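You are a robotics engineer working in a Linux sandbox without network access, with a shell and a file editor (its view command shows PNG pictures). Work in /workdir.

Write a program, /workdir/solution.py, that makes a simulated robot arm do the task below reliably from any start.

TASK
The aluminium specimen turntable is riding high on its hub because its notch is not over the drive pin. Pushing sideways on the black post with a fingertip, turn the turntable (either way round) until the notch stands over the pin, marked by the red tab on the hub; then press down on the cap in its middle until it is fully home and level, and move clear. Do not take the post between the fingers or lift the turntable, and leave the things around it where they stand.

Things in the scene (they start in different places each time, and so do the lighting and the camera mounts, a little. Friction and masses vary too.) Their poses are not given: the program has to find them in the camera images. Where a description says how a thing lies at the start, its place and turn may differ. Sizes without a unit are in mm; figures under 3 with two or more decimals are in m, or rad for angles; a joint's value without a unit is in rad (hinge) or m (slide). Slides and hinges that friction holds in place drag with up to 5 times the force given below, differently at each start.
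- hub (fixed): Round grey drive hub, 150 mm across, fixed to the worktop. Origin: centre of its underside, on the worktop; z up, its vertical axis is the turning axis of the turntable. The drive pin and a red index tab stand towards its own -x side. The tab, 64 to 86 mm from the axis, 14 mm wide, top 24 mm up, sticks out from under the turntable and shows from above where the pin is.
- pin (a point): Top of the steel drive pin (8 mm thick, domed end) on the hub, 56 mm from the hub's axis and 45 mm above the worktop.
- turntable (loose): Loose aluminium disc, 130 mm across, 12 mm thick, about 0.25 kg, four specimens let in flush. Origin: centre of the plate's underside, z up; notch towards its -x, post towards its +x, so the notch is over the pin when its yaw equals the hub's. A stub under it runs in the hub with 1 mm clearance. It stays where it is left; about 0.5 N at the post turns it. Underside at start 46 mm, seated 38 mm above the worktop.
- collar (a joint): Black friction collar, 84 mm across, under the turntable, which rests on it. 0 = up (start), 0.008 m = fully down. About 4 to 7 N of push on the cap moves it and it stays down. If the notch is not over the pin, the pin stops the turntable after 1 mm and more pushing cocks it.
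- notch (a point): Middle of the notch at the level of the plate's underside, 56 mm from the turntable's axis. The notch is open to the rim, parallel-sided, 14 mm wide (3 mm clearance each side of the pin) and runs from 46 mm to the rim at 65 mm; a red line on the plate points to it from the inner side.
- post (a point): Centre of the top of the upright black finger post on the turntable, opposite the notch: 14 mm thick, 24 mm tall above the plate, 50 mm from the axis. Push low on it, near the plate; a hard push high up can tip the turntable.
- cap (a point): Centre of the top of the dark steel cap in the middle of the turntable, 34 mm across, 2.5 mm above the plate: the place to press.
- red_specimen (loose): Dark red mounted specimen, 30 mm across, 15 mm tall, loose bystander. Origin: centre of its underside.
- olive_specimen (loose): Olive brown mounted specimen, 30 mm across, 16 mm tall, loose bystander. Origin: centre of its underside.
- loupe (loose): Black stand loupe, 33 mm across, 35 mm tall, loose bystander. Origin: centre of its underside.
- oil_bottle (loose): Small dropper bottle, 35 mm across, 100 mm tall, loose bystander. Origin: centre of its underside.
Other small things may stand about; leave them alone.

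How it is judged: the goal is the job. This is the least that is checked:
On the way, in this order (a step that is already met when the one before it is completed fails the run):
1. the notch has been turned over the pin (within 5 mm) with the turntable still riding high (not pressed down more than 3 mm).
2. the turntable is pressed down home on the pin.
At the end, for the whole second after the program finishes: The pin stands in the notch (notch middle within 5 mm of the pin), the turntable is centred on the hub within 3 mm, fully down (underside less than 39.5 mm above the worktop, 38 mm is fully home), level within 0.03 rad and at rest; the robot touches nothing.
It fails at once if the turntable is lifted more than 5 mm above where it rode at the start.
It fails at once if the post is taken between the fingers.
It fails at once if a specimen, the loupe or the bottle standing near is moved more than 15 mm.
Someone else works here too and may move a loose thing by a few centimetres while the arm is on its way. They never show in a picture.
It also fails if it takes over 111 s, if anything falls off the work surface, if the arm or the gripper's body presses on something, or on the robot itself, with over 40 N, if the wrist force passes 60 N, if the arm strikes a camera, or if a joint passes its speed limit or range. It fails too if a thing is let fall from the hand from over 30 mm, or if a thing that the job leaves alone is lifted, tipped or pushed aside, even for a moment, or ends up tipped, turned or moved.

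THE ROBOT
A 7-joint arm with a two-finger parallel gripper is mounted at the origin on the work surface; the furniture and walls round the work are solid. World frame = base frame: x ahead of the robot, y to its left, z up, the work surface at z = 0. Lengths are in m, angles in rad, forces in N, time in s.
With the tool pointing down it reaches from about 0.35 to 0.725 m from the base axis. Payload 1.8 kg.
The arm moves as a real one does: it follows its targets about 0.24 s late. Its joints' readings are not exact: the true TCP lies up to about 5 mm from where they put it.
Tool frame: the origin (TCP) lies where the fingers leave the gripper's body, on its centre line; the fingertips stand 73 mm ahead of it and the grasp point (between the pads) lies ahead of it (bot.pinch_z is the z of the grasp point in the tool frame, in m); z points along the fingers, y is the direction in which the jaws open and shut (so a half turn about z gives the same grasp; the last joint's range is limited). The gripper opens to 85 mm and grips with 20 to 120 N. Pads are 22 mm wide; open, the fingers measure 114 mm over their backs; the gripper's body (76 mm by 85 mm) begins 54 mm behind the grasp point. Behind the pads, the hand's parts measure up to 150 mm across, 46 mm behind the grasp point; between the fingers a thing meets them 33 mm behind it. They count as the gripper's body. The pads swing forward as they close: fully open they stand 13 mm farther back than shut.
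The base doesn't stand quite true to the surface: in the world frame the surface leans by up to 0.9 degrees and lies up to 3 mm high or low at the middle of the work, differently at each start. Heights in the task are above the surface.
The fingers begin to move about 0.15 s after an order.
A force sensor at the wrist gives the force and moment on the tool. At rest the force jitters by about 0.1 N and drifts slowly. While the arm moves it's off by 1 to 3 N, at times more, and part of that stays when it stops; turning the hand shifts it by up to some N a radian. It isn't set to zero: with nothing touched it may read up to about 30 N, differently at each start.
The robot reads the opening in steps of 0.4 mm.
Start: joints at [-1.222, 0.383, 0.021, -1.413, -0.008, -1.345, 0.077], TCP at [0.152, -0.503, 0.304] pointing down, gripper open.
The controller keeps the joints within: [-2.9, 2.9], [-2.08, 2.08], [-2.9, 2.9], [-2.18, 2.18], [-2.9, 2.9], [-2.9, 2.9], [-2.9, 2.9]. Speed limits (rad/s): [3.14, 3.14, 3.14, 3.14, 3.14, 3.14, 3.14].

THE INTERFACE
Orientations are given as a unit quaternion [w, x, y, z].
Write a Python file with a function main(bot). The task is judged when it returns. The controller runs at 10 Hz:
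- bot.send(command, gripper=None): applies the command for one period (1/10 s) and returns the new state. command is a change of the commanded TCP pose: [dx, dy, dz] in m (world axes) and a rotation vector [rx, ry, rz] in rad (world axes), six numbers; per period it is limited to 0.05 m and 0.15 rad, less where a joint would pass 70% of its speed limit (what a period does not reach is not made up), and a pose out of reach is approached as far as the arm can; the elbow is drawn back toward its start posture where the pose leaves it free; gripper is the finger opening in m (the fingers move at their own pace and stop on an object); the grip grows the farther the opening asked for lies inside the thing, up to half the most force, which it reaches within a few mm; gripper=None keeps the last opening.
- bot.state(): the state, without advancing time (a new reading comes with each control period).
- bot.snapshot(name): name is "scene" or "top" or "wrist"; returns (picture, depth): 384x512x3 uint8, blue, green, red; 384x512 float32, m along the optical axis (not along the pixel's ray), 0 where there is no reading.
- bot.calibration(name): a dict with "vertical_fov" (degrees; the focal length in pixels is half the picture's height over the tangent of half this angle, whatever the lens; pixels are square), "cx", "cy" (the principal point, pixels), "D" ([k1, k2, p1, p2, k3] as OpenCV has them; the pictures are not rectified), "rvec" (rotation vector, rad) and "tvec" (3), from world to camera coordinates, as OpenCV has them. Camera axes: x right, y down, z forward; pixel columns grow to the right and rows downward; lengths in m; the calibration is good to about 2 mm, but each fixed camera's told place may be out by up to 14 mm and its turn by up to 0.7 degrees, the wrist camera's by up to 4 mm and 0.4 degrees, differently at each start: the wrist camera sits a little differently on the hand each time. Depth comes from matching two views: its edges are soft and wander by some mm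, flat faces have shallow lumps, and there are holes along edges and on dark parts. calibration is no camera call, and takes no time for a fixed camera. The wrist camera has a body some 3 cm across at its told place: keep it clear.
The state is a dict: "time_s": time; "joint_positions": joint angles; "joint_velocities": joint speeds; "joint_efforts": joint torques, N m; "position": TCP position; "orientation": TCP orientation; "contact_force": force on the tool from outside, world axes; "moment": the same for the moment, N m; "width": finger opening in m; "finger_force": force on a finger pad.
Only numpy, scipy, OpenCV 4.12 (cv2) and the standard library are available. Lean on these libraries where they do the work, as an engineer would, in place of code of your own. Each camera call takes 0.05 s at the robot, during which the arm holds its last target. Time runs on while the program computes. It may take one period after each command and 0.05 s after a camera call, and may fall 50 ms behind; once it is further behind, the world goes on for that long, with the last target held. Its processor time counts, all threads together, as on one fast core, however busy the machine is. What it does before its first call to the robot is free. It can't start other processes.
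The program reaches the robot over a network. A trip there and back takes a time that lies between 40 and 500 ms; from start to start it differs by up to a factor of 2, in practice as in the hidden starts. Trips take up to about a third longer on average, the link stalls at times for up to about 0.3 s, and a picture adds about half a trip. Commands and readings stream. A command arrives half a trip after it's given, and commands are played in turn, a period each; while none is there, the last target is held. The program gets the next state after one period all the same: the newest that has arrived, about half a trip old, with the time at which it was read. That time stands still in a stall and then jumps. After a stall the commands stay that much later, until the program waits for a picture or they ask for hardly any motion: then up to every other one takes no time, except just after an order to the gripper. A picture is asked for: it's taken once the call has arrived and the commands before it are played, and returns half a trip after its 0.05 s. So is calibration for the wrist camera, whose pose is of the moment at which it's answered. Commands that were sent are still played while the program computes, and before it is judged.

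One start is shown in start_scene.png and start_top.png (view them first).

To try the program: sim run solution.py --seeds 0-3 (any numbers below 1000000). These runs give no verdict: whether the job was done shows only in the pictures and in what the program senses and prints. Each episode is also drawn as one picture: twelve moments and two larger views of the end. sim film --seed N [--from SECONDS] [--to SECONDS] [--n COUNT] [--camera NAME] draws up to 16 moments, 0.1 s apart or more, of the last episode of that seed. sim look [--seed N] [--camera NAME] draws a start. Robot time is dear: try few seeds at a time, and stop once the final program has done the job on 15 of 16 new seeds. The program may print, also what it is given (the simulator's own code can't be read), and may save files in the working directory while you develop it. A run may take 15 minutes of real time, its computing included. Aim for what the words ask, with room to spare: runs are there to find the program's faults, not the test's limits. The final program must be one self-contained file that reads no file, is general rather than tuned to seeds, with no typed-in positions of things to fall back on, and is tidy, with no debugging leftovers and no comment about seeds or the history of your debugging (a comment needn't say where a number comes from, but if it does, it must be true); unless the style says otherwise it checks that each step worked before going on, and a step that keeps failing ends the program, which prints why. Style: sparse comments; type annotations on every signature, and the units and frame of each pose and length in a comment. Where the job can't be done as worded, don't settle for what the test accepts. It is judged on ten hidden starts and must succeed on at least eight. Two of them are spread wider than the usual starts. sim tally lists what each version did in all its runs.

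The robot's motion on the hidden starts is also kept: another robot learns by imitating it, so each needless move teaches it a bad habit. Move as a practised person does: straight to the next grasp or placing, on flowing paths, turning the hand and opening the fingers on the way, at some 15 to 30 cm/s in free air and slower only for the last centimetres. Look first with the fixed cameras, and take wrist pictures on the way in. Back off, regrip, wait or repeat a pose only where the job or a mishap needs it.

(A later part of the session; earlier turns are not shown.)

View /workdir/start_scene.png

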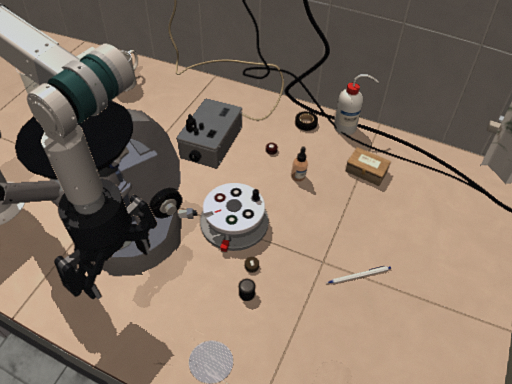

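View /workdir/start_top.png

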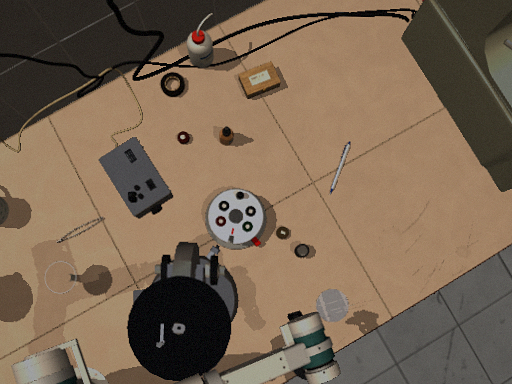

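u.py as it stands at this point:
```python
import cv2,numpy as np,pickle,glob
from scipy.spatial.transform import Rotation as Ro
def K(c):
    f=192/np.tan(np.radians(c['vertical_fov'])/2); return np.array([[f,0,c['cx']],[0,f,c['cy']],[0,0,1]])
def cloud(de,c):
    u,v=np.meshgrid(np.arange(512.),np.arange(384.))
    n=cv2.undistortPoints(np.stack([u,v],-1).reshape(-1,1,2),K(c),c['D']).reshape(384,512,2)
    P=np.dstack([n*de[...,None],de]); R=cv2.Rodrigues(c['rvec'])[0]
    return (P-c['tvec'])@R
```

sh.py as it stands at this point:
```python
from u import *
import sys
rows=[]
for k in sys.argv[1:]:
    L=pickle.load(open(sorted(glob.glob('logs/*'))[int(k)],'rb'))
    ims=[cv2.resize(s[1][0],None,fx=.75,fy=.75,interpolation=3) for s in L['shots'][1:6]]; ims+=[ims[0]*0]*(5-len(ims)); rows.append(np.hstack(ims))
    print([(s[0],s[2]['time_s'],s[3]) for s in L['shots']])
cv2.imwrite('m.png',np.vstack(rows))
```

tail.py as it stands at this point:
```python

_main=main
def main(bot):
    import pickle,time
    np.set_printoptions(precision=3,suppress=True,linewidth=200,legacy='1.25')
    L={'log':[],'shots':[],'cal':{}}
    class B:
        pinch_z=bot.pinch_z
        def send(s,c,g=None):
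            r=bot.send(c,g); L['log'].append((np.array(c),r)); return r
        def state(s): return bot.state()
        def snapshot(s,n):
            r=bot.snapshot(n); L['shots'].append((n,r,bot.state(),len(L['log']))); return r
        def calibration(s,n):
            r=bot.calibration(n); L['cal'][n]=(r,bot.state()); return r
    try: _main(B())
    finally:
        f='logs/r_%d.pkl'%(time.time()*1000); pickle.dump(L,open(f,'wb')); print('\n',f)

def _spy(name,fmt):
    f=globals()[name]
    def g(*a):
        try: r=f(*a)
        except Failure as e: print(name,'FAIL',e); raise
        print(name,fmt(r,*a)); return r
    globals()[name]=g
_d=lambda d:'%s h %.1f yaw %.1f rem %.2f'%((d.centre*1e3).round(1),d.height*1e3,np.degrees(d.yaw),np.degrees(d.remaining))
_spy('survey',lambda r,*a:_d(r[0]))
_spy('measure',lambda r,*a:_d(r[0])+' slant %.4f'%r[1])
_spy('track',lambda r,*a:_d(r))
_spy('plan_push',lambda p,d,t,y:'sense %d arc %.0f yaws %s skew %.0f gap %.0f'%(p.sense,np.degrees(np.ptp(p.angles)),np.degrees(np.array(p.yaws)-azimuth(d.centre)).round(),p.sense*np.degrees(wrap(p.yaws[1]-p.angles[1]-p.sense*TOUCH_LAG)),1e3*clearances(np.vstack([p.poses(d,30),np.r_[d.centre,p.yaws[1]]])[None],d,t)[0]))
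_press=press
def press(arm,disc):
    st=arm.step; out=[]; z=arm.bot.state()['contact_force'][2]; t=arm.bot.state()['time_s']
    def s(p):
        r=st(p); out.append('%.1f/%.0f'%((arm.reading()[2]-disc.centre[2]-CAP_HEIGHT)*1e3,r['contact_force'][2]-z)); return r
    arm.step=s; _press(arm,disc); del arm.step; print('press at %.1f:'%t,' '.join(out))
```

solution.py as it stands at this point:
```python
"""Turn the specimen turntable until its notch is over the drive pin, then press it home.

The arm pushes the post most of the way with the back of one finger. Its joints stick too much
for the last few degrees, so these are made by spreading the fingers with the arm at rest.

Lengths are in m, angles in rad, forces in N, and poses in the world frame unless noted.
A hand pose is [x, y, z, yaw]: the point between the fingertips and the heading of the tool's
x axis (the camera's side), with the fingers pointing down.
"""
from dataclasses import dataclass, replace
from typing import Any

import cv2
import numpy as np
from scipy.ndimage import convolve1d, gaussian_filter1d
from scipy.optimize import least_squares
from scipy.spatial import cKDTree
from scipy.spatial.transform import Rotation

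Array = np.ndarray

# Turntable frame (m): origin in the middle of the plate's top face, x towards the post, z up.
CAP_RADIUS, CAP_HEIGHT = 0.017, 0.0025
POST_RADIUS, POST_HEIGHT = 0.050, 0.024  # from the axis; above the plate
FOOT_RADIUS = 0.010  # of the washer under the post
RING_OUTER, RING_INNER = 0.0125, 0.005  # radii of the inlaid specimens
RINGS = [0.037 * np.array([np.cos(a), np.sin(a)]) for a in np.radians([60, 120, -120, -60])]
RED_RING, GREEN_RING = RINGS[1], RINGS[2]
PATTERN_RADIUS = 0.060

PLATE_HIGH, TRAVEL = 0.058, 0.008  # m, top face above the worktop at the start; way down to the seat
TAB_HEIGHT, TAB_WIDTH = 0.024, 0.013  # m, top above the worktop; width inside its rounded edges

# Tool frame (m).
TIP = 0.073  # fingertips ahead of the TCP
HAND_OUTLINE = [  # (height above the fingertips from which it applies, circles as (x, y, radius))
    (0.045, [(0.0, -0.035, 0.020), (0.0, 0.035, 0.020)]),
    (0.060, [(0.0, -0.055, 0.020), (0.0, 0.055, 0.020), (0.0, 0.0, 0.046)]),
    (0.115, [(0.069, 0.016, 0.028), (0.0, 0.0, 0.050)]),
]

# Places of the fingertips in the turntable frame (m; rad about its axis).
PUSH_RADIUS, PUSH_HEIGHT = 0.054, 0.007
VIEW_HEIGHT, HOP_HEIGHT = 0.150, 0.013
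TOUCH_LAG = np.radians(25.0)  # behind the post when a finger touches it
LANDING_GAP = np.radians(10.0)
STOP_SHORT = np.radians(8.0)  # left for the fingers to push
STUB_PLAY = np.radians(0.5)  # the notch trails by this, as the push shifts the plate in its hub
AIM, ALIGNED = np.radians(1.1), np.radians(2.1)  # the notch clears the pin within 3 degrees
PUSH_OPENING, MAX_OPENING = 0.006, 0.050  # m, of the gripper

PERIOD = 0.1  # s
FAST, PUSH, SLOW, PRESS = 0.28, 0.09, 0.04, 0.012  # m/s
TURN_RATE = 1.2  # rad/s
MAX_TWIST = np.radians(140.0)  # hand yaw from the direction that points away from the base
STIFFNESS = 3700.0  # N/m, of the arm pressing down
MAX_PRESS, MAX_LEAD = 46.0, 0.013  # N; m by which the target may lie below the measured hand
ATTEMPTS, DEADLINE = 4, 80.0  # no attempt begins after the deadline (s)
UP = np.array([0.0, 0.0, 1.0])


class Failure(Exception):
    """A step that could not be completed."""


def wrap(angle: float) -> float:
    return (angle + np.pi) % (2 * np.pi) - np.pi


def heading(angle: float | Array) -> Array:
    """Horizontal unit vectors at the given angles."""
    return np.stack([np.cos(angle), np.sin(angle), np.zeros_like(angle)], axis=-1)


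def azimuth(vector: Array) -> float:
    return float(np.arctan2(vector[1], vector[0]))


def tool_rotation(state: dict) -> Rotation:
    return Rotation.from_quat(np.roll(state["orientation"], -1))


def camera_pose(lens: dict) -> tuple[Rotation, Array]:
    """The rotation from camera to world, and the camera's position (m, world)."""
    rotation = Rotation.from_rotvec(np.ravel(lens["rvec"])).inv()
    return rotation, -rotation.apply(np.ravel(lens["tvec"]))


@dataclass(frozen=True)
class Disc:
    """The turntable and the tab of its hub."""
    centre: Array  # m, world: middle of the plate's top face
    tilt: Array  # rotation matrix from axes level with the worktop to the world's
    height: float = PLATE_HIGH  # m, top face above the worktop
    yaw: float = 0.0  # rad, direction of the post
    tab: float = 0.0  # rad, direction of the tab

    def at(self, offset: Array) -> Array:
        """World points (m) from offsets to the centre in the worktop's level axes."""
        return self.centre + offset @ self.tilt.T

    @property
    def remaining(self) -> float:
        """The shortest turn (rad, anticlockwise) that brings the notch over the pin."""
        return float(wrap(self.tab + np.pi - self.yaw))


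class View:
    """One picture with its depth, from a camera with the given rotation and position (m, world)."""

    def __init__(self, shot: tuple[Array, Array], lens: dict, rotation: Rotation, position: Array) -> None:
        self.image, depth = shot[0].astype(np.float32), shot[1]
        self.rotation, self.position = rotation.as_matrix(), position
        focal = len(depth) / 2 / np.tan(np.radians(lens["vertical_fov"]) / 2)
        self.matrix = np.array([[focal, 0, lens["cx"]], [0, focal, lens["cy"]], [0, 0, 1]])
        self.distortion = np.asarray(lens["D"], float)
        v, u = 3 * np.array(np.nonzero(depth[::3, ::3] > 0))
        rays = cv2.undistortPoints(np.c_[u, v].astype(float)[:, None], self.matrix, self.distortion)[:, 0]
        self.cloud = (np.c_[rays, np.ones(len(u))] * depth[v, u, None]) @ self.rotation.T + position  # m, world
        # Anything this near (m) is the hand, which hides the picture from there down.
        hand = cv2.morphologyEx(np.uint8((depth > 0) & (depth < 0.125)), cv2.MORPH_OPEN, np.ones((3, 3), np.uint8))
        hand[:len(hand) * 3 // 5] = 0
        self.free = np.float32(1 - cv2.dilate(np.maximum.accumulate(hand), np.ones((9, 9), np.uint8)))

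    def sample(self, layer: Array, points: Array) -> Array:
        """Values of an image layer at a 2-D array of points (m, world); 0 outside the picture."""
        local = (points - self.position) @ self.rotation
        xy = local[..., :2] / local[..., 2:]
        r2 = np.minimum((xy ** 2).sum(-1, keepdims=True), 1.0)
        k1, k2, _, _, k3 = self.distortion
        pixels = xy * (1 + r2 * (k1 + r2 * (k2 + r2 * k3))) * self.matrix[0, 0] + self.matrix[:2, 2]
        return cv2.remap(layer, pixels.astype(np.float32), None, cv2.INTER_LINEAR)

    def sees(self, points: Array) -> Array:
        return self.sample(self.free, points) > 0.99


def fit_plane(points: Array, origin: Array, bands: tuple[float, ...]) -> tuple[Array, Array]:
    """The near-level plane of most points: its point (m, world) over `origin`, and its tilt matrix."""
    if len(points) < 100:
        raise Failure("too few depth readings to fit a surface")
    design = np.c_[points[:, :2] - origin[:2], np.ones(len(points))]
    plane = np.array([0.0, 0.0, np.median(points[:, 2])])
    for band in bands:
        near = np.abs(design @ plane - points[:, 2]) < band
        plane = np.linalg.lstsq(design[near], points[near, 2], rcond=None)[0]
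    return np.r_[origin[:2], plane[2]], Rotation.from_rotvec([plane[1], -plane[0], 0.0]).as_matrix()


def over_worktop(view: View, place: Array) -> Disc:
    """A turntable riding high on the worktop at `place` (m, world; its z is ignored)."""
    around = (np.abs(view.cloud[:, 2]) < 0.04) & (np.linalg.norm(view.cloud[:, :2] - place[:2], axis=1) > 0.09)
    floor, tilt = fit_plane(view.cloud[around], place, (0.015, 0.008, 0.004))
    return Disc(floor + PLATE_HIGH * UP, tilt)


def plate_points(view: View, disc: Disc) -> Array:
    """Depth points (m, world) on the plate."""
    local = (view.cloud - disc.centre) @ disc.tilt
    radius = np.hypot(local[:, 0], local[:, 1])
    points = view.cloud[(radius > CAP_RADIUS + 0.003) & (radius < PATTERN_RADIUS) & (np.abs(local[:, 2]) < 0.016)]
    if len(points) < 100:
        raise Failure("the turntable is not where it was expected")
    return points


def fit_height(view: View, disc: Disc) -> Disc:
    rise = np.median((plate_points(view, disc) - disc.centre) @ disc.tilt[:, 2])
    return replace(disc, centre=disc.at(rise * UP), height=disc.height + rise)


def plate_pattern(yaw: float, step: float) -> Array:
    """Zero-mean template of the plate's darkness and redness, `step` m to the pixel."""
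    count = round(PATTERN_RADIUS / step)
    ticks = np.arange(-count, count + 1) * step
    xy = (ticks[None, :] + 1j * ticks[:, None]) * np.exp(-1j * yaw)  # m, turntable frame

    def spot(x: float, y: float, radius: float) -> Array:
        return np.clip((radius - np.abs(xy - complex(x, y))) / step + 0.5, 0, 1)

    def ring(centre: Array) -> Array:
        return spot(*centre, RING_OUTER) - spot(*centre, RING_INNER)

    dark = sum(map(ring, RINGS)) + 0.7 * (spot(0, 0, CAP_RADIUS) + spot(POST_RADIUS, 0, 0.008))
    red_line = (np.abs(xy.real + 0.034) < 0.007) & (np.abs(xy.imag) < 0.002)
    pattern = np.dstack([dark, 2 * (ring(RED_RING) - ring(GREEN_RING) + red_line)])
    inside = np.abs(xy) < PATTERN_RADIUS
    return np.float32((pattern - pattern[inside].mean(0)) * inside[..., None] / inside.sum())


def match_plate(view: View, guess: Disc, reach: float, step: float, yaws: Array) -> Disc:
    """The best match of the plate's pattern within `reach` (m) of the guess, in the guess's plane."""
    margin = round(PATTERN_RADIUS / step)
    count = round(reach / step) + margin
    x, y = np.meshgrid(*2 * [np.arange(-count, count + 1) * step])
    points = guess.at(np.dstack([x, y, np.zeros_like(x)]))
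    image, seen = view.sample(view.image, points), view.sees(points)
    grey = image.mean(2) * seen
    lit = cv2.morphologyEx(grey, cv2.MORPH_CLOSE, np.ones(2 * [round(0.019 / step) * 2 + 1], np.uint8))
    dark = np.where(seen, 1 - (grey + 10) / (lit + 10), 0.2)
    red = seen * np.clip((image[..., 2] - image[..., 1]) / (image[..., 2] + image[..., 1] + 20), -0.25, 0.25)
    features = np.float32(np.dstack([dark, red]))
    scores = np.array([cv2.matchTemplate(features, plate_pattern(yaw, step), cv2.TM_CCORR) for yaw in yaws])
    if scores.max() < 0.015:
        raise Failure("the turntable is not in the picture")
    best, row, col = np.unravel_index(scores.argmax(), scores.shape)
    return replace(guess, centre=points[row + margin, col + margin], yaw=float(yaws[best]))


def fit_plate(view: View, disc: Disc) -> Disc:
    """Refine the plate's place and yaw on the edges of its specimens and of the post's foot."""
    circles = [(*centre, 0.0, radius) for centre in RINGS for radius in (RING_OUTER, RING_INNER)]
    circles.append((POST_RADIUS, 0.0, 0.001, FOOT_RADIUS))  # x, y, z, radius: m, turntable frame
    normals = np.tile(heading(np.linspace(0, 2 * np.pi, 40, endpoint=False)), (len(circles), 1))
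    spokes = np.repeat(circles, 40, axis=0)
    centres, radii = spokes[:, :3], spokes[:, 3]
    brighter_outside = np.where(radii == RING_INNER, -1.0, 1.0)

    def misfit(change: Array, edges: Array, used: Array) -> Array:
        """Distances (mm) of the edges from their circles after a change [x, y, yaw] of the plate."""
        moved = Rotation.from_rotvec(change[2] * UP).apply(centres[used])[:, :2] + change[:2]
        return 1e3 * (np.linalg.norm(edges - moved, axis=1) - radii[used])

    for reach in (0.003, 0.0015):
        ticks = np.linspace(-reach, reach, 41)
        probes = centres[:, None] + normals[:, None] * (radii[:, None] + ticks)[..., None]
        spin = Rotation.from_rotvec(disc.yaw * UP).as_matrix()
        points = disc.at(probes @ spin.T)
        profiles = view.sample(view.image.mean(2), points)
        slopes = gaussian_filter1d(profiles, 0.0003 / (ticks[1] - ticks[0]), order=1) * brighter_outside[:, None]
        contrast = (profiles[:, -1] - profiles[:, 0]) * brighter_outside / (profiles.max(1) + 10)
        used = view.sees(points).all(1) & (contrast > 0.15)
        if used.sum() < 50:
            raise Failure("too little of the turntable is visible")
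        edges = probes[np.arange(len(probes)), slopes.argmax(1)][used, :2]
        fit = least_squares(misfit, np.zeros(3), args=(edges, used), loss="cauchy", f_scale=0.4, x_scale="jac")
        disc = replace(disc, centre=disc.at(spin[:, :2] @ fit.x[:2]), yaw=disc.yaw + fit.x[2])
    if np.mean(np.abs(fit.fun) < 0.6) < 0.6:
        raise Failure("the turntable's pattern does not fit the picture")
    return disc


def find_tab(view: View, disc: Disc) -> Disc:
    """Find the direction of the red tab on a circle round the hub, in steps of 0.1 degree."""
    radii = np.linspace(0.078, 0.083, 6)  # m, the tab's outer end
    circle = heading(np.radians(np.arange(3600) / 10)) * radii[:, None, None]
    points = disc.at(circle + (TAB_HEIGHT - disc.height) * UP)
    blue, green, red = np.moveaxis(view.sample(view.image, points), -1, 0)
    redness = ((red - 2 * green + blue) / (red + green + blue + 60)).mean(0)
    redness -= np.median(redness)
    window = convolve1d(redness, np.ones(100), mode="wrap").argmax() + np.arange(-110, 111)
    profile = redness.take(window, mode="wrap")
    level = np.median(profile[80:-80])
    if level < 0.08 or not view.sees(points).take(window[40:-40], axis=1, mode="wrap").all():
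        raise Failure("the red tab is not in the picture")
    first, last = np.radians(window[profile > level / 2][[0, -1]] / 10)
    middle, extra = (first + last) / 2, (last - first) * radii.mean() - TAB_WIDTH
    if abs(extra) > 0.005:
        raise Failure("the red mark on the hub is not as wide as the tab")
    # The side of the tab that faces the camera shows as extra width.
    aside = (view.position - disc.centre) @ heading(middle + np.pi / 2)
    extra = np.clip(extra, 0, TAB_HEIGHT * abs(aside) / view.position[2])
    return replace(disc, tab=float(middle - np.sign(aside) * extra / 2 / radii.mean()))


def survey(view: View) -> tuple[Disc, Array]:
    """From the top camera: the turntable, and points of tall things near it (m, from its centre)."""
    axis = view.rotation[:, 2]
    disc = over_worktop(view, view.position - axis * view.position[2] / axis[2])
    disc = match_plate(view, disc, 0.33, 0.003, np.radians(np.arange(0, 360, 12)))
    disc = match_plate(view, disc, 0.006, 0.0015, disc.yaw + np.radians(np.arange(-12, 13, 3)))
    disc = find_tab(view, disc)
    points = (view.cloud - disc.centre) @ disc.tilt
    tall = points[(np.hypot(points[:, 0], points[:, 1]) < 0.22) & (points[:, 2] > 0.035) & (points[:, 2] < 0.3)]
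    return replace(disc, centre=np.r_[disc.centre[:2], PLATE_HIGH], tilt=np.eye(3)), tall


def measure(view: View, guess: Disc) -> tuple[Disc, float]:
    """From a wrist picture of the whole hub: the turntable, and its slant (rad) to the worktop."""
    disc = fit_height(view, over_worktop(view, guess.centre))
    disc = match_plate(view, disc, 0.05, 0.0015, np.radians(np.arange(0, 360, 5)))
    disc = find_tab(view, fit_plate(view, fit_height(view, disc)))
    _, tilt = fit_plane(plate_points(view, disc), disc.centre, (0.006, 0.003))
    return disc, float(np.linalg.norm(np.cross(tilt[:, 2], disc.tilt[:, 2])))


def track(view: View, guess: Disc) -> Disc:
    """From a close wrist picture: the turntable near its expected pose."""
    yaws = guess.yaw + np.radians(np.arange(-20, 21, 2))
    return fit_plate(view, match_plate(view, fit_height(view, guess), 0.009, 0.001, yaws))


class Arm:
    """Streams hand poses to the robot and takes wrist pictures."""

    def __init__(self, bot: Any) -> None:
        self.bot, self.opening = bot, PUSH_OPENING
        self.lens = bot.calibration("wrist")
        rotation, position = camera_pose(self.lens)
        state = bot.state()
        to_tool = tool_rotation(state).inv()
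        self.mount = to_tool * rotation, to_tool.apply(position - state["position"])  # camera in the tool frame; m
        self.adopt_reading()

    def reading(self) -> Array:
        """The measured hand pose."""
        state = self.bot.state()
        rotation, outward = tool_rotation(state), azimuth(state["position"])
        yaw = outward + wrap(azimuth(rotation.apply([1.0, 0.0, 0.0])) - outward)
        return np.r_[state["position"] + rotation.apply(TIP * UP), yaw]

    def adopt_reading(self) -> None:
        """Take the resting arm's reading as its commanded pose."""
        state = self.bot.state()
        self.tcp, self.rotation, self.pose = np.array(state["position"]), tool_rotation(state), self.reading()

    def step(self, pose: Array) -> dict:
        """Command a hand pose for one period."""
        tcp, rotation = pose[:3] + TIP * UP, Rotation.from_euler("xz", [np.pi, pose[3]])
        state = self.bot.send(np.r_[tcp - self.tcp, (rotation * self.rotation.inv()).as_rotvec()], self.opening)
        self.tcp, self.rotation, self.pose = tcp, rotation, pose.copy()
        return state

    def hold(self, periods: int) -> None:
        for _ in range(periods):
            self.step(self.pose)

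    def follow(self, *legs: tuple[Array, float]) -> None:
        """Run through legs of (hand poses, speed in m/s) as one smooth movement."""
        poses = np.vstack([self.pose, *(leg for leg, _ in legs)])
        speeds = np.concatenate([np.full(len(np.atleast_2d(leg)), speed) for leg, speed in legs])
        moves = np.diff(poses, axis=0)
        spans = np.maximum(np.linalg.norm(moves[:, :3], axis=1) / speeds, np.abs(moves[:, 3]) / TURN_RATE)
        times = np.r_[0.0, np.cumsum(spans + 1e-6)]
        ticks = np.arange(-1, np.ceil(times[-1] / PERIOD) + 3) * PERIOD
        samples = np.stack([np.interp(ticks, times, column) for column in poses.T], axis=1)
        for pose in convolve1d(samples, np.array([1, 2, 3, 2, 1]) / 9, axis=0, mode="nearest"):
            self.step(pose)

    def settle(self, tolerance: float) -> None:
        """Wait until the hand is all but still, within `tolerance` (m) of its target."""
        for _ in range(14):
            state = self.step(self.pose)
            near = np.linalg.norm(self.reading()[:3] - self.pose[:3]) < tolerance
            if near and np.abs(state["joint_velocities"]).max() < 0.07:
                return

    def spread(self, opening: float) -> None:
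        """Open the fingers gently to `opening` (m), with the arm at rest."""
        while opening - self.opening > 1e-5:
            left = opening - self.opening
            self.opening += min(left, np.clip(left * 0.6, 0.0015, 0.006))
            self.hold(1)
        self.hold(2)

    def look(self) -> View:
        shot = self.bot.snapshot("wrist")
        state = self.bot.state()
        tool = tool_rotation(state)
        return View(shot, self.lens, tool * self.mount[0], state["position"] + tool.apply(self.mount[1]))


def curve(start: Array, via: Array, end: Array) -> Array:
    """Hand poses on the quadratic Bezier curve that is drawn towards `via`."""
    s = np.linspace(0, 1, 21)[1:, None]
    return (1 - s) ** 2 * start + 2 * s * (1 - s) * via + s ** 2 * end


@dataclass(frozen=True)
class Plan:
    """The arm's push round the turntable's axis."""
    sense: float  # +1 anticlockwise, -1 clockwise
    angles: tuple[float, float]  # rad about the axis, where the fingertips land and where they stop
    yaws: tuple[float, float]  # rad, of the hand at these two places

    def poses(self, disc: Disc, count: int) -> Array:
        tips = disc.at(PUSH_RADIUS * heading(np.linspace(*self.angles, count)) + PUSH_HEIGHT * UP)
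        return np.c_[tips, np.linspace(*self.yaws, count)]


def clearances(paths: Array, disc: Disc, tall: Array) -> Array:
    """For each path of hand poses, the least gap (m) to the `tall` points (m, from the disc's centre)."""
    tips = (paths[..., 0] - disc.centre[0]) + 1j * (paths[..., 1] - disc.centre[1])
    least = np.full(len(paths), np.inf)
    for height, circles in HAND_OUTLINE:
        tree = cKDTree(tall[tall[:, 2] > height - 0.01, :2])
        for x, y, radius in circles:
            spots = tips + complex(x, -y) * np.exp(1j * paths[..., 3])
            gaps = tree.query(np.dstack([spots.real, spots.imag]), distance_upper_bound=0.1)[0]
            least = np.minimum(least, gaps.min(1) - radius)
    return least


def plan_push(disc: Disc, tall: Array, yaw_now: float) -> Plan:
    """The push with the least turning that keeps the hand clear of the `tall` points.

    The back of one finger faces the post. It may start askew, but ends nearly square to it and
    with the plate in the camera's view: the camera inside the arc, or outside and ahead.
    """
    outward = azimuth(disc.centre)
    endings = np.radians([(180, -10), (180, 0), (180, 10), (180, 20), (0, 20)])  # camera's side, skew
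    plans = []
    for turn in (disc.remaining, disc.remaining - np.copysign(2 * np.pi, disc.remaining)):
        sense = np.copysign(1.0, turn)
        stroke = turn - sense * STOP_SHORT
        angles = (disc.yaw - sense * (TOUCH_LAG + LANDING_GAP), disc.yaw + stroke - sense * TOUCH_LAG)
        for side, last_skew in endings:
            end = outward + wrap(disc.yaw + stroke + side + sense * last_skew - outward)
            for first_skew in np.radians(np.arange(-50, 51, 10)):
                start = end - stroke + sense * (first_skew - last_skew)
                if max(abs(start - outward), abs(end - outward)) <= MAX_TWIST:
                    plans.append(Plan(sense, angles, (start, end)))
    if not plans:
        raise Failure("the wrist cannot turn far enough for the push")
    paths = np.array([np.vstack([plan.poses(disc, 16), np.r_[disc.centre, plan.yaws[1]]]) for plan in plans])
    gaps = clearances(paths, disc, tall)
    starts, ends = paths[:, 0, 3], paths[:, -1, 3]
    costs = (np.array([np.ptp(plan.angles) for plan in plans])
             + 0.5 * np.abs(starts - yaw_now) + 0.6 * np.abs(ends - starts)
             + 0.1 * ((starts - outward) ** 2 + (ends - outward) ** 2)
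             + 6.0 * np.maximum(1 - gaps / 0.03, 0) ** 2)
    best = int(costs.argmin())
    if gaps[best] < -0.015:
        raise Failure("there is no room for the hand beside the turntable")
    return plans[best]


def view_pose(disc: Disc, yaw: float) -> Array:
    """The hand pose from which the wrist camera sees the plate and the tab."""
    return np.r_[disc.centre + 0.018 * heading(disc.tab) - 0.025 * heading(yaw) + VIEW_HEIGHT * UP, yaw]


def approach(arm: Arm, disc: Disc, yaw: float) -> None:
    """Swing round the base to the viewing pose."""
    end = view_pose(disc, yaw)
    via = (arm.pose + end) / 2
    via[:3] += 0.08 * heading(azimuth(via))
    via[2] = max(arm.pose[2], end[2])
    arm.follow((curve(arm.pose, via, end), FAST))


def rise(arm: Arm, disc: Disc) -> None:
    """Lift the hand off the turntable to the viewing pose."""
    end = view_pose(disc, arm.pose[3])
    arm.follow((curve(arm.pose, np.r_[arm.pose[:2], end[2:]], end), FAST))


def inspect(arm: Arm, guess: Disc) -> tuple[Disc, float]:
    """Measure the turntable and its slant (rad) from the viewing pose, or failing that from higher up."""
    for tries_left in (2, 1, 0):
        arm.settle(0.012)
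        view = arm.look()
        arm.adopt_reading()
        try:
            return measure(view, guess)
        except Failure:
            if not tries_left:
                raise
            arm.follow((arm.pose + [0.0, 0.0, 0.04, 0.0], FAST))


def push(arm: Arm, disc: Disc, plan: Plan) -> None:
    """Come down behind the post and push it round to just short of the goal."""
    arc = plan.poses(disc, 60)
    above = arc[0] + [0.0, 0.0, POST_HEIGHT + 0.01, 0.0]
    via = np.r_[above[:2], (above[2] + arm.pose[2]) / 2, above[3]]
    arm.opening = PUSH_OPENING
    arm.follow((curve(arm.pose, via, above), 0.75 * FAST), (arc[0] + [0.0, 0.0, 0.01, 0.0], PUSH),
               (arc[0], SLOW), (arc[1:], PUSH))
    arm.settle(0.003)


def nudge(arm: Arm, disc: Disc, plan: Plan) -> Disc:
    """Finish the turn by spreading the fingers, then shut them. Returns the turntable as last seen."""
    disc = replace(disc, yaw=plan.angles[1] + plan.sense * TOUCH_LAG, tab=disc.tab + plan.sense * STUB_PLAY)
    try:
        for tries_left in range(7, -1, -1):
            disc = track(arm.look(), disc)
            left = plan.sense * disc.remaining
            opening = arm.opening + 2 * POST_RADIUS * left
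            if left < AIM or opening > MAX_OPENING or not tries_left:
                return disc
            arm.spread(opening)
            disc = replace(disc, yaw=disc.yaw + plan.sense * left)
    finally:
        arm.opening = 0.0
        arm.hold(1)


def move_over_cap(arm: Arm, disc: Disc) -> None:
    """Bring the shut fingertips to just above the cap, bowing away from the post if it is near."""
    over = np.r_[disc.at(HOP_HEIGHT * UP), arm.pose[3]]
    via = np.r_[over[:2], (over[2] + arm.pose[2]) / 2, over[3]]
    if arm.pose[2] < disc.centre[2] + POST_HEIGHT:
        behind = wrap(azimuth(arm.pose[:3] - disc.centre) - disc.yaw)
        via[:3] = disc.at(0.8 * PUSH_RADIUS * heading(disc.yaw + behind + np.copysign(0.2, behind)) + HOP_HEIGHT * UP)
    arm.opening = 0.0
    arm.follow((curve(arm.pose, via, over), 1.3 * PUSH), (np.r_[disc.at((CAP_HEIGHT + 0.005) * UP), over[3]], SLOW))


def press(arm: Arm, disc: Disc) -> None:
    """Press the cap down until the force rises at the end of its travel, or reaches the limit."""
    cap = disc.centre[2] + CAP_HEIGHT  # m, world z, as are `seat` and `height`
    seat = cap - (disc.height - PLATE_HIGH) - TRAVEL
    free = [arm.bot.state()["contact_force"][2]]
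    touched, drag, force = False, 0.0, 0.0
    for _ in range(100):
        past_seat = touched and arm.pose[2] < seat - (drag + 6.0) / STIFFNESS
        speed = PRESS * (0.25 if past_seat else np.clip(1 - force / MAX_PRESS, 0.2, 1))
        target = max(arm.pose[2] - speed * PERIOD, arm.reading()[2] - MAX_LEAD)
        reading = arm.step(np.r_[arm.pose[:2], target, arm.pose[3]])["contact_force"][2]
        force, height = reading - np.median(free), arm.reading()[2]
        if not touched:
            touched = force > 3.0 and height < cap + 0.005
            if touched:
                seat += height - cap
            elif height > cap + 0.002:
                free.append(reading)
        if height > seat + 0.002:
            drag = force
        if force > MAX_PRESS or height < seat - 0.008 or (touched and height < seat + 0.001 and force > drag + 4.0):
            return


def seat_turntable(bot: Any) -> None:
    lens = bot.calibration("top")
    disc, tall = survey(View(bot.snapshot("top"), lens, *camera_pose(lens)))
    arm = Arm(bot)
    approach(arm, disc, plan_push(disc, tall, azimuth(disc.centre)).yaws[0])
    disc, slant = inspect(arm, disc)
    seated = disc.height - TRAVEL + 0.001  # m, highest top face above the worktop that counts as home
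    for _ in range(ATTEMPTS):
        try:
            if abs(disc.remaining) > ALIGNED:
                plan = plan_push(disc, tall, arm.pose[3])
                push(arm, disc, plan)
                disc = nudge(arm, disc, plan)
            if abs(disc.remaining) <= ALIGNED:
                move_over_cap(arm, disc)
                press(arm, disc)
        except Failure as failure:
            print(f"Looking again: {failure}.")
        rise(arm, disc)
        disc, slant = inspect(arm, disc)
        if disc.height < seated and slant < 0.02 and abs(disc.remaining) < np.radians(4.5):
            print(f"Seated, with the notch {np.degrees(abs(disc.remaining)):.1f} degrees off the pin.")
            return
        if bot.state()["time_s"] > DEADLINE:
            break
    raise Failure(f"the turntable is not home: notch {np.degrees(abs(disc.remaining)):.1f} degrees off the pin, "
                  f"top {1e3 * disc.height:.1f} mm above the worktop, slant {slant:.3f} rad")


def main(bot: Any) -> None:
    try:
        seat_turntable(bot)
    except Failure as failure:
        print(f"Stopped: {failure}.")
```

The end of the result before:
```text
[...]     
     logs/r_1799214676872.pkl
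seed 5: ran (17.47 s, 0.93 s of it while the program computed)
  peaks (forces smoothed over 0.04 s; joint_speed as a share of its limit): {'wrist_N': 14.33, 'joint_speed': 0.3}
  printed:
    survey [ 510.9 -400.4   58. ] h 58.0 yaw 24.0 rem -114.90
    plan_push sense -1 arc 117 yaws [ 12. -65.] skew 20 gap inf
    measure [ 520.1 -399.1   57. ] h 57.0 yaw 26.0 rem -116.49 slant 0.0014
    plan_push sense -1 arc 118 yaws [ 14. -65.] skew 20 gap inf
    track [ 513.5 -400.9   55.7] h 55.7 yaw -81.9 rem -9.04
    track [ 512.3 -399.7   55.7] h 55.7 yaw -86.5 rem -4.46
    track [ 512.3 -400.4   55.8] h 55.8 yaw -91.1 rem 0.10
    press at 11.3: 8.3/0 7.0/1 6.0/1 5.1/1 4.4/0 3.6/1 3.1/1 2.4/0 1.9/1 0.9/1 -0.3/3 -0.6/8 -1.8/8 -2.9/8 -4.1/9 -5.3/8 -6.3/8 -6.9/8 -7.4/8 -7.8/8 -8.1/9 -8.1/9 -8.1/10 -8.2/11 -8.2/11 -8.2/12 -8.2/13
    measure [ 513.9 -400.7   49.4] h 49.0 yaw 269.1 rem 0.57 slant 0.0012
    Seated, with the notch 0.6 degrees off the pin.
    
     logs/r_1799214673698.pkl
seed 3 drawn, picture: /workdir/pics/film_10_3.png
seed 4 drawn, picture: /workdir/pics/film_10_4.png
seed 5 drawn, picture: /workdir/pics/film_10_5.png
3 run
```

```bash
cd /workdir; cat > arc.py <<'E'
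from u import *
import sys
def show(f,C):
    L=pickle.load(open(f,'rb')); sh=L['shots']; print(f,[(s[2]['time_s'],s[3]) for s in sh])
    a,b=sh[1][3],sh[3][3]+2; out=[]
    for i,(c,s) in list(enumerate(L['log']))[a+9:b]:
        R=Ro.from_quat(np.roll(s['orientation'],-1)); p=(s['position']+R.apply([0,0,.073]))*1e3-C
        out.append('%s%.0f,%.1f,%.1f'%('| ' if i==sh[2][3] else '',np.hypot(*p[:2]),np.degrees(np.arctan2(p[1],p[0])),p[2]))
    print('  '.join(out))
show('logs/r_1799214673255.pkl',np.array([458.8,-474.9,57.1]))
show('logs/r_1799214676872.pkl',np.array([586.1,-284.1,55.6]))
show('logs/r_1799214673698.pkl',np.array([520.1,-399.1,57.]))
E
python3 arc.py; python3 sh.py -3 -2 -1
```

View /workdir/m.png

```text
logs/r_1799214673255.pkl [(0.3167, 0), (3.3833, 20), (8.15, 61), (9.3333, 67), (10.2667, 71), (16.45, 127)]
48,-152.3,97.6  50,-149.0,79.0  52,-147.0,62.9  53,-145.8,47.5  54,-145.4,34.1  55,-145.4,25.4  55,-146.0,18.7  55,-148.2,12.7  54,-152.0,8.2  53,-159.4,3.5  54,-165.8,3.0  53,-172.9,2.7  52,176.4,2.7  51,166.1,2.8  52,157.7,2.8  52,148.7,2.9  52,139.4,3.2  52,131.5,4.2  52,124.8,4.9  51,118.6,5.4  49,107.9,5.6  48,100.6,5.7  47,90.9,5.7  45,82.8,5.8  45,77.9,6.0  44,74.6,6.2  46,72.2,6.9  58,64.5,6.4  59,64.1,6.6  58,62.5,6.5  57,63.0,6.2  56,63.1,5.8  | 54,63.0,8.0  54,63.0,7.9  54,63.0,7.9  54,63.0,7.9  54,63.2,7.8  54,63.2,7.8  54,63.1,7.9  54,63.1,7.9
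logs/r_1799214676872.pkl [(0.3, 0), (4.3, 29), (10.125, 81), (11.1333, 86), (12.1167, 91), (13.025, 95), (18.5583, 145)]
37,-28.8,98.3  45,-33.7,81.6  51,-34.2,67.3  53,-36.5,50.3  54,-36.5,37.3  54,-36.8,28.0  54,-36.6,19.9  54,-35.4,14.9  54,-32.2,11.1  53,-27.8,8.6  52,-23.4,5.4  51,-15.1,3.0  51,-8.1,3.1  50,2.4,3.1  49,12.5,3.1  48,21.4,3.1  47,32.2,3.2  46,41.6,3.2  45,52.0,3.3  44,62.8,3.4  43,74.8,3.5  41,86.3,3.7  42,97.6,4.3  45,106.7,4.3  45,116.8,4.3  46,125.7,4.4  48,135.5,4.5  49,142.6,4.5  50,148.4,4.5  51,153.6,4.7  51,159.0,4.5  52,161.5,4.4  52,162.0,4.2  54,164.2,3.8  55,167.5,4.3  55,169.4,5.5  55,170.6,6.3  55,170.6,6.8  55,170.5,7.2  55,171.1,7.5  56,173.0,7.8  57,175.1,8.3  57,175.0,8.6  | 54,169.6,7.3  54,168.9,7.3  53,168.2,7.2  53,167.6,7.2  53,167.8,7.2  54,170.1,7.2  54,170.2,7.2
logs/r_1799214673698.pkl [(0.2667, 0), (3.375, 22), (7.8583, 61), (9.025, 68), (10.0, 73), (15.8667, 127)]
44,76.5,100.2  49,64.3,82.9  51,60.7,67.5  55,58.8,50.7  55,58.6,38.8  54,58.8,28.7  54,59.0,21.1  54,58.9,15.6  54,58.1,9.8  53,52.3,7.7  53,45.1,6.5  52,36.5,5.8  51,27.5,5.2  51,18.4,4.8  51,9.0,4.6  52,0.8,4.4  51,-8.3,4.3  51,-16.4,4.1  50,-25.1,4.0  50,-33.6,3.9  50,-41.3,3.8  50,-45.6,3.8  50,-48.0,3.7  51,-50.9,3.7  53,-55.3,3.8  55,-59.1,4.0  56,-60.3,4.2  57,-60.6,5.6  57,-58.8,6.6  56,-56.5,6.7  | 55,-56.8,6.4  55,-56.8,6.4  55,-56.8,6.4  55,-56.8,6.4  55,-56.5,6.4  56,-56.0,6.5  56,-56.2,6.5  55,-56.8,6.4  55,-56.6,6.4
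[('top', 0.3167, 0), ('wrist', 3.3833, 20), ('wrist', 8.15, 61), ('wrist', 9.3333, 67), ('wrist', 10.2667, 71), ('wrist', 16.45, 127)]
[('top', 0.2667, 0), ('wrist', 3.375, 22), ('wrist', 7.8583, 61), ('wrist', 9.025, 68), ('wrist', 10.0, 73), ('wrist', 15.8667, 127)]
[('top', 0.3, 0), ('wrist', 4.3, 29), ('wrist', 10.125, 81), ('wrist', 11.1333, 86), ('wrist', 12.1167, 91), ('wrist', 13.025, 95), ('wrist', 18.5583, 145)]
```

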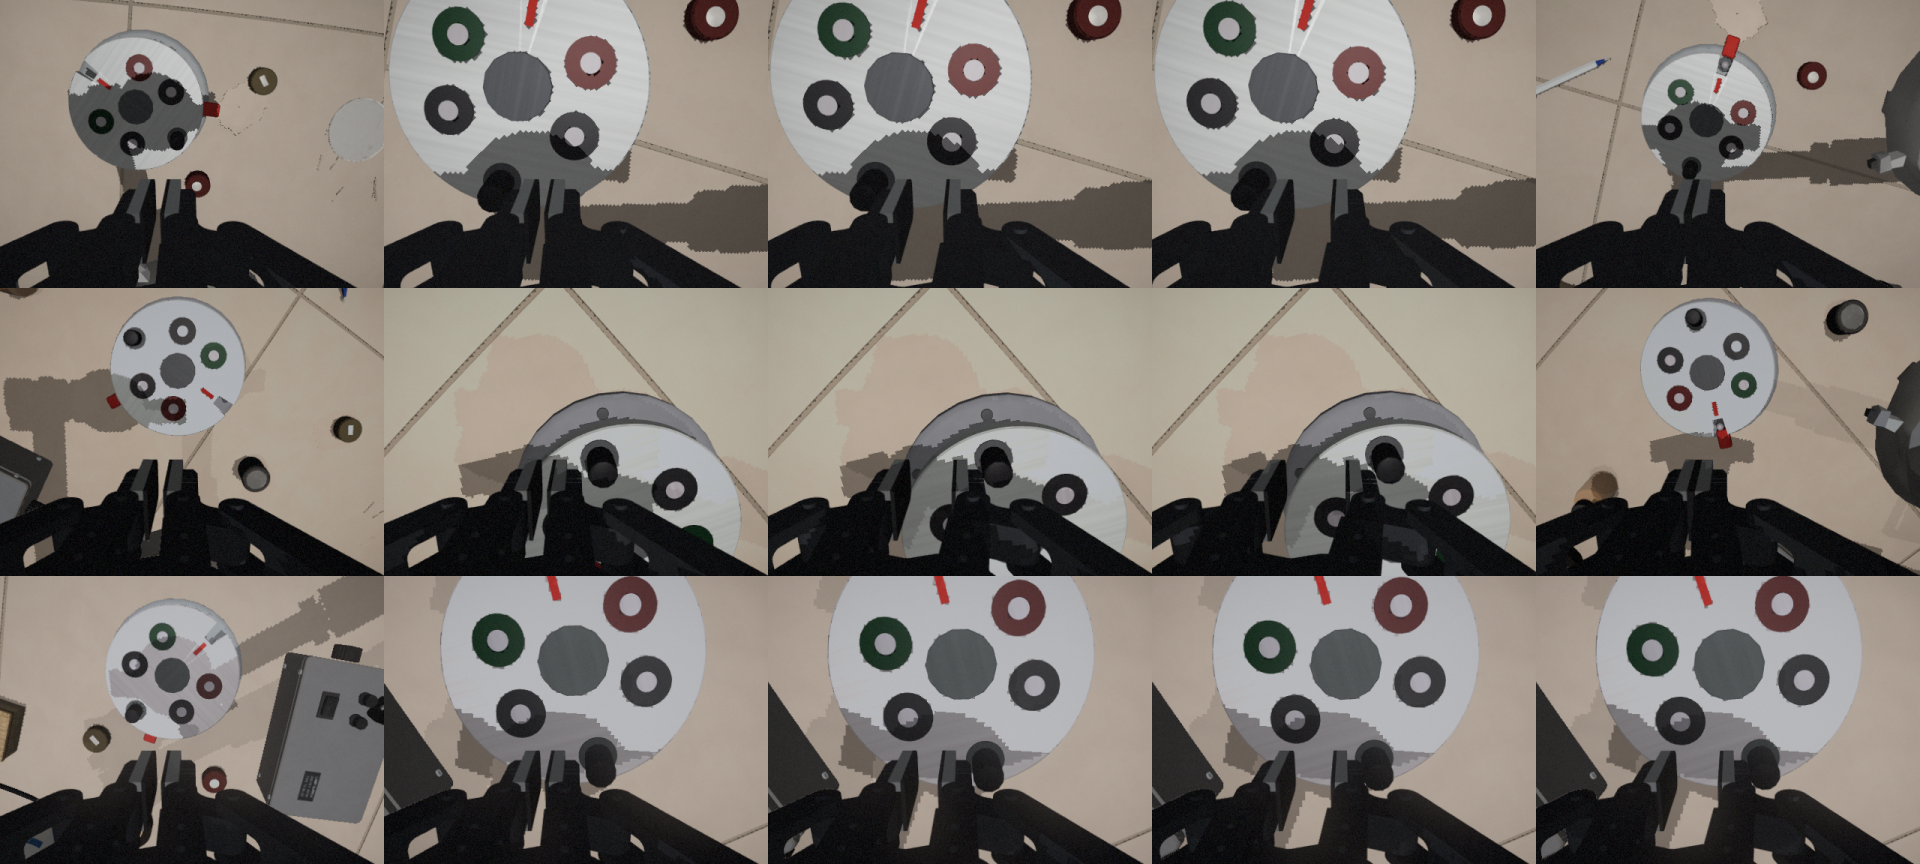

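```bash
cd /workdir; python3 - <<'E'
s=open('solution.py').read()
def rep(a,b):
    global s
    assert s.count(a)==1,a
    s=s.replace(a,b)
rep("0.054, 0.007","0.055, 0.008")
rep("STOP_SHORT = np.radians(8.0)","STOP_SHORT = np.radians(10.0)")
rep("LANDING_GAP = np.radians(10.0)","LANDING_GAP = np.radians(11.0)")
rep("0.28, 0.09, 0.04, 0.012","0.28, 0.08, 0.04, 0.012")
rep("0.006, 0.050  # m, of","0.006, 0.055  # m, of")
rep('''def measure(view: View, guess: Disc) -> tuple[Disc, float]:
    """From a wrist picture of the whole hub: the turntable, and its slant (rad) to the worktop."""
    disc = fit_height(view, over_worktop(view, guess.centre))
    disc = match_plate(view, disc, 0.05, 0.0015, np.radians(np.arange(0, 360, 5)))
    disc = find_tab(view, fit_plate(view, fit_height(view, disc)))
    _, tilt = fit_plane(plate_points(view, disc), disc.centre, (0.006, 0.003))
    return disc, float(np.linalg.norm(np.cross(tilt[:, 2], disc.tilt[:, 2])))
''','''def locate(view: View, guess: Disc) -> Disc:
    """From a wrist picture of the whole plate: the turntable at any yaw. The tab is left as guessed."""
    disc = fit_height(view, replace(over_worktop(view, guess.centre), tab=guess.tab))
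    disc = match_plate(view, disc, 0.05, 0.0015, np.radians(np.arange(0, 360, 5)))
    return fit_plate(view, fit_height(view, disc))


def measure_slant(view: View, disc: Disc) -> float:
    """The angle (rad) between the plate and the worktop."""
    _, tilt = fit_plane(plate_points(view, disc), disc.centre, (0.006, 0.003))
    return float(np.linalg.norm(np.cross(tilt[:, 2], disc.tilt[:, 2])))
''')
rep('''            return measure(view, guess)
''','''            guess = locate(view, guess)
            return find_tab(view, guess), measure_slant(view, guess)
''')
rep("arm.follow((arm.pose + [0.0, 0.0, 0.04, 0.0], FAST))","arm.follow((np.r_[view_pose(guess, arm.pose[3])[:2], arm.pose[2] + 0.04, arm.pose[3]], FAST))")
rep('''        self.lens = bot.calibration("wrist")
''','''        self.trail: deque = deque(maxlen=25)  # of late: (measured fingertip position, commanded opening); m
        self.lens = bot.calibration("wrist")
''')
rep("from dataclasses","from collections import deque\nfrom dataclasses")
rep('''tcp, rotation, pose.copy()
        return state
''','''tcp, rotation, pose.copy()
        self.trail.append((self.reading()[:3], self.opening))
        return state

    def slack(self, direction: Array) -> float:
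        """How far (m) the leading finger has dropped back from its farthest reach along `direction`."""
        farthest = max(tip @ direction + opening / 2 for tip, opening in self.trail)
        return max(farthest - self.reading()[:3] @ direction - self.opening / 2, 0.0)
''')
rep("opening = arm.opening + 2 * POST_RADIUS * left","opening = arm.opening + 2 * (POST_RADIUS * left + arm.slack(plan.sense * heading(disc.yaw + np.pi / 2)))")
rep('''(arc[0], SLOW), (arc[1:], PUSH))''','''(arc[0], SLOW), (arc[~ending], PUSH), (arc[ending], SLOW))''')
rep('''    above = arc[0] +''','''    ending = np.linspace(np.ptp(plan.angles), 0, len(arc)) < np.radians(12.0)
    above = arc[0] +''')
rep('''def press(arm: Arm, disc: Disc) -> None:
    """Press the cap down until the force rises at the end of its travel, or reaches the limit."""''','''def press(arm: Arm, disc: Disc, travel: float) -> None:
    """Press the cap down until the force rises at the end of its `travel` (m), or reaches the limit."""''')
rep("seat = cap - (disc.height - PLATE_HIGH) - TRAVEL","seat = cap - travel")
rep('''    seated = disc.height - TRAVEL + 0.001  # m, highest top face above the worktop that counts as home
    for _ in range(ATTEMPTS):
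''','''    home = disc.height - TRAVEL  # m, top face above the worktop when seated
    for _ in range(ATTEMPTS):
        travel = disc.height - home
''')
rep("press(arm, disc)\n","press(arm, disc, travel)\n")
rep("disc.height < seated","disc.height < home + 0.001")
open('solution.py','w').write(s)
t=open('tail.py').read()
t=t.replace("_spy('measure',lambda r,*a:_d(r[0])+' slant %.4f'%r[1])","_spy('inspect',lambda r,a,g:_d(r[0])+' slant %.4f t %.1f'%(r[1],a.bot.state()['time_s']))\n_spy('locate',lambda *a:'')").replace("press(arm,disc)","press(arm,disc,tr)")
t=t.replace("print(name,fmt(r,*a)); return r","m=fmt(r,*a); m and print(name,m); return r")
t+='''
_sl=Arm.slack
def _s(a,d):
    r=_sl(a,d); print('  slack %.1f open %.0f t %.1f'%(r*1e3,a.opening*1e3,a.bot.state()['time_s'])); return r
Arm.slack=_s
_push=push
def push(arm,disc,plan):
    st=arm.step; P=[]
    def s(p):
        r=st(p); P.append(np.r_[arm.reading()[:3]-disc.centre,r['contact_force']]); return r
    arm.step=s; _push(arm,disc,plan); del arm.step; P=np.array(P); Q=P[P[:,2]<.024]; r=np.hypot(Q[:,0],Q[:,1])*1e3
    print('push r %.0f..%.0f zmin %.1f Fptp'%(r.min(),r.max(),Q[:,2].min()*1e3),np.ptp(Q[:,3:],axis=0).round(1))
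'''
open('tail.py','w').write(t)
E
cat solution.py tail.py > dev.py; for s in 8 18 20 35; do sim run dev.py --seeds $s; done
```

```text
seed 8: ran (30.1 s, 1.61 s of it while the program computed)
  peaks (forces smoothed over 0.04 s; joint_speed as a share of its limit): {'wrist_N': 2.89, 'joint_speed': 0.51}
  printed:
    survey [ 467.9 -327.7   58. ] h 58.0 yaw 324.0 rem 146.07
    plan_push sense 1 arc 147 yaws [-131.  -55.] skew 170 gap 44
    inspect [ 469.6 -320.4   60.3] h 57.3 yaw 323.6 rem 148.05 slant 0.0011 t 4.5
    plan_push sense 1 arc 149 yaws [-132.  -54.] skew 170 gap 42
    push r 46..66 zmin 3.3 Fptp [3.1 5.3 2.9]
    track [ 471.4 -319.5   59.6] h 56.6 yaw 464.8 rem 7.36
      slack 16.1 open 6 t 9.3
    track [ 470.5 -317.7   58.5] h 55.5 yaw 486.1 rem -13.89
      slack 0.1 open 51 t 10.9
    inspect [ 469.6 -318.4   58.9] h 57.0 yaw 126.3 rem -13.97 slant 0.0020 t 13.2
    plan_push sense -1 arc 15 yaws [-40. -33.] skew -170 gap 14
    push r 55..55 zmin 8.3 Fptp [1.1 0.6 1. ]
    track [ 470.9 -316.3   58.3] h 56.3 yaw 122.4 rem -10.49
      slack 37.0 open 6 t 16.1
    inspect [ 471.1 -316.6   58.5] h 57.0 yaw 122.3 rem -10.56 slant 0.0022 t 18.5
    plan_push sense -1 arc 12 yaws [-34. -34.] skew -170 gap 14
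    push r 55..55 zmin 9.0 Fptp [0.6 0.7 0.2]
    track [ 471.7 -315.7   58.3] h 56.9 yaw 121.5 rem -10.21
      slack 25.2 open 6 t 21.2
    inspect [ 471.1 -316.7   58.6] h 57.0 yaw 121.0 rem -9.25 slant 0.0032 t 23.6
    plan_push sense -1 arc 10 yaws [-35. -34.] skew -170 gap 14
    push r 54..55 zmin 9.1 Fptp [0.5 0.7 0.6]
    track [ 471.8 -315.9   58.4] h 56.9 yaw 121.0 rem -9.77
      slack 26.0 open 6 t 26.1
    inspect [ 471.1 -316.6   58.5] h 57.0 yaw 120.8 rem -9.06 slant 0.0025 t 28.7
    Stopped: the turntable is not home: notch 9.1 degrees off the pin, top 57.0 mm above the worktop, slant 0.002 rad.
    
     logs/r_1799214801888.pkl
seed 8 drawn, picture: /workdir/pics/film_11_8.png
1 run
seed 18: ran (17.54 s, 0.84 s of it while the program computed)
  peaks (forces smoothed over 0.04 s; joint_speed as a share of its limit): {'wrist_N': 20.09, 'joint_speed': 0.41}
  printed:
    survey [ 434.9 -351.4   58. ] h 58.0 yaw 123.0 rem 90.20
    plan_push sense 1 arc 91 yaws [-28.  52.] skew 170 gap 10
    inspect [ 430.8 -357.4   61.9] h 57.3 yaw 124.7 rem 88.70 slant 0.0016 t 4.2
    plan_push sense 1 arc 90 yaws [-26.  53.] skew 170 gap 9
    push r 53..56 zmin 4.9 Fptp [1.3 2.2 1.6]
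    track [ 431.7 -359.8   62.5] h 57.9 yaw 203.1 rem 10.74
      slack 0.0 open 6 t 8.9
    track [ 431.2 -359.8   62.5] h 57.8 yaw 214.5 rem -0.64
      slack 0.0 open 25 t 10.1
    press at 11.3: 8.8/0 8.0/-0 6.8/-0 6.0/-0 5.1/-0 4.2/-0 3.0/-0 2.0/-0 1.0/-0 -0.0/-0 -1.0/-0 -1.8/-0 -3.3/-0 -4.0/4 -4.1/8 -4.6/9 -5.8/9 -6.9/9 -8.1/9 -9.1/9 -10.2/9 -11.2/9 -12.1/12 -12.1/13 -12.2/15
    inspect [ 431.3 -360.3   54.2] h 49.3 yaw 214.7 rem -1.20 slant 0.0031 t 16.1
    Seated, with the notch 1.2 degrees off the pin.
    
     logs/r_1799214834409.pkl
seed 18 drawn, picture: /workdir/pics/film_12_18.png
1 run
seed 20: ran (29.05 s, 1.57 s of it while the program computed)
  peaks (forces smoothed over 0.04 s; joint_speed as a share of its limit): {'wrist_N': 1.99, 'joint_speed': 0.15}
  printed:
    survey [ 407.4 -400.    58. ] h 58.0 yaw 21.0 rem -30.90
    plan_push sense -1 arc 32 yaws [15. 25.] skew 20 gap inf
    inspect [ 416.1 -385.1   61.1] h 57.0 yaw 21.0 rem -29.73 slant 0.0011 t 3.9
    plan_push sense -1 arc 31 yaws [24. 24.] skew 20 gap 80
    push r 50..60 zmin 7.8 Fptp [1.5 0.9 1.3]
    track [ 415.9 -386.4   60.6] h 56.5 yaw -0.8 rem -8.50
      slack 28.3 open 6 t 7.3
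    inspect [ 413.5 -386.2   60.7] h 57.1 yaw -0.5 rem -8.91 slant 0.0015 t 9.8
    plan_push sense -1 arc 10 yaws [23. 24.] skew 20 gap inf
    push r 54..56 zmin 7.7 Fptp [0.8 0.9 0.4]
    track [ 416.3 -387.    60.7] h 57.0 yaw -1.1 rem -8.77
      slack 17.2 open 6 t 12.7
    inspect [ 415.7 -386.    60.9] h 57.1 yaw -1.0 rem -8.43 slant 0.0010 t 15.1
    plan_push sense -1 arc 9 yaws [22. 23.] skew 20 gap inf
    push r 52..55 zmin 7.8 Fptp [0.7 0.7 0.5]
    track [ 416.2 -387.2   60.7] h 56.8 yaw -1.7 rem -8.31
      slack 15.4 open 6 t 18.0
    track [ 414.9 -387.2   60.6] h 56.8 yaw -25.0 rem 15.04
      slack 0.0 open 51 t 19.6
    inspect [ 415.7 -387.    61.1] h 57.1 yaw 334.8 rem 15.56 slant 0.0013 t 22.0
    plan_push sense 1 arc 17 yaws [28. 43.] skew 20 gap 64
    push r 54..55 zmin 9.0 Fptp [0.8 0.8 0.9]
    track [ 415.3 -384.5   60.7] h 56.8 yaw 339.2 rem 11.65
      slack 17.7 open 6 t 25.1
    inspect [ 416.  -382.9   60.8] h 57.1 yaw 339.6 rem 12.13 slant 0.0012 t 27.6
    Stopped: the turntable is not home: notch 12.1 degrees off the pin, top 57.1 mm above the worktop, slant 0.001 rad.
    
     logs/r_1799214878348.pkl
seed 20 drawn, picture: /workdir/pics/film_13_20.png
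1 run
seed 35: ran (23.39 s, 1.58 s of it while the program computed)
  peaks (forces smoothed over 0.04 s; joint_speed as a share of its limit): {'wrist_N': 1.67, 'joint_speed': 0.19}
  printed:
    survey [ 463.2 -453.    58. ] h 58.0 yaw 168.0 rem -7.35
    plan_push sense -1 arc 8 yaws [12. 15.] skew -160 gap inf
    inspect [ 466.8 -449.    56.4] h 57.1 yaw 169.0 rem -7.69 slant 0.0014 t 3.4
    plan_push sense -1 arc 9 yaws [13. 15.] skew -160 gap inf
    push r 53..57 zmin 6.0 Fptp [0.5 0.5 0.6]
    track [ 465.1 -449.3   57.4] h 58.1 yaw 168.3 rem -7.49
      slack 24.6 open 6 t 5.9
    inspect [ 467.4 -448.7   56.1] h 57.1 yaw 168.3 rem -7.29 slant 0.0001 t 8.0
    plan_push sense -1 arc 8 yaws [12. 15.] skew -160 gap inf
    push r 55..57 zmin 6.0 Fptp [1.  0.3 0.5]
    track [ 466.  -448.6   57.4] h 58.4 yaw 168.3 rem -7.87
      slack 30.1 open 6 t 10.5
    inspect [ 467.1 -448.9   56.1] h 57.1 yaw 168.3 rem -7.44 slant 0.0011 t 12.7
    plan_push sense -1 arc 8 yaws [12. 15.] skew -160 gap inf
    push r 55..56 zmin 6.1 Fptp [0.4 0.7 0.3]
    track [ 465.8 -448.7   57.1] h 58.1 yaw 168.2 rem -7.85
      slack 29.4 open 6 t 15.2
    inspect [ 466.9 -449.    56.1] h 57.1 yaw 168.2 rem -7.31 slant 0.0005 t 17.4
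    plan_push sense -1 arc 8 yaws [12. 15.] skew -160 gap inf
    push r 55..56 zmin 5.9 Fptp [0.8 0.6 0.8]
    track [ 465.6 -449.    57.2] h 58.3 yaw 168.2 rem -7.86
      slack 29.4 open 6 t 19.8
    inspect [ 466.9 -449.1   56.1] h 57.1 yaw 168.2 rem -7.40 slant 0.0006 t 22.0
    Stopped: the turntable is not home: notch 7.4 degrees off the pin, top 57.1 mm above the worktop, slant 0.001 rad.
    
     logs/r_1799214914205.pkl
seed 35 drawn, picture: /workdir/pics/film_14_35.png
1 run
```

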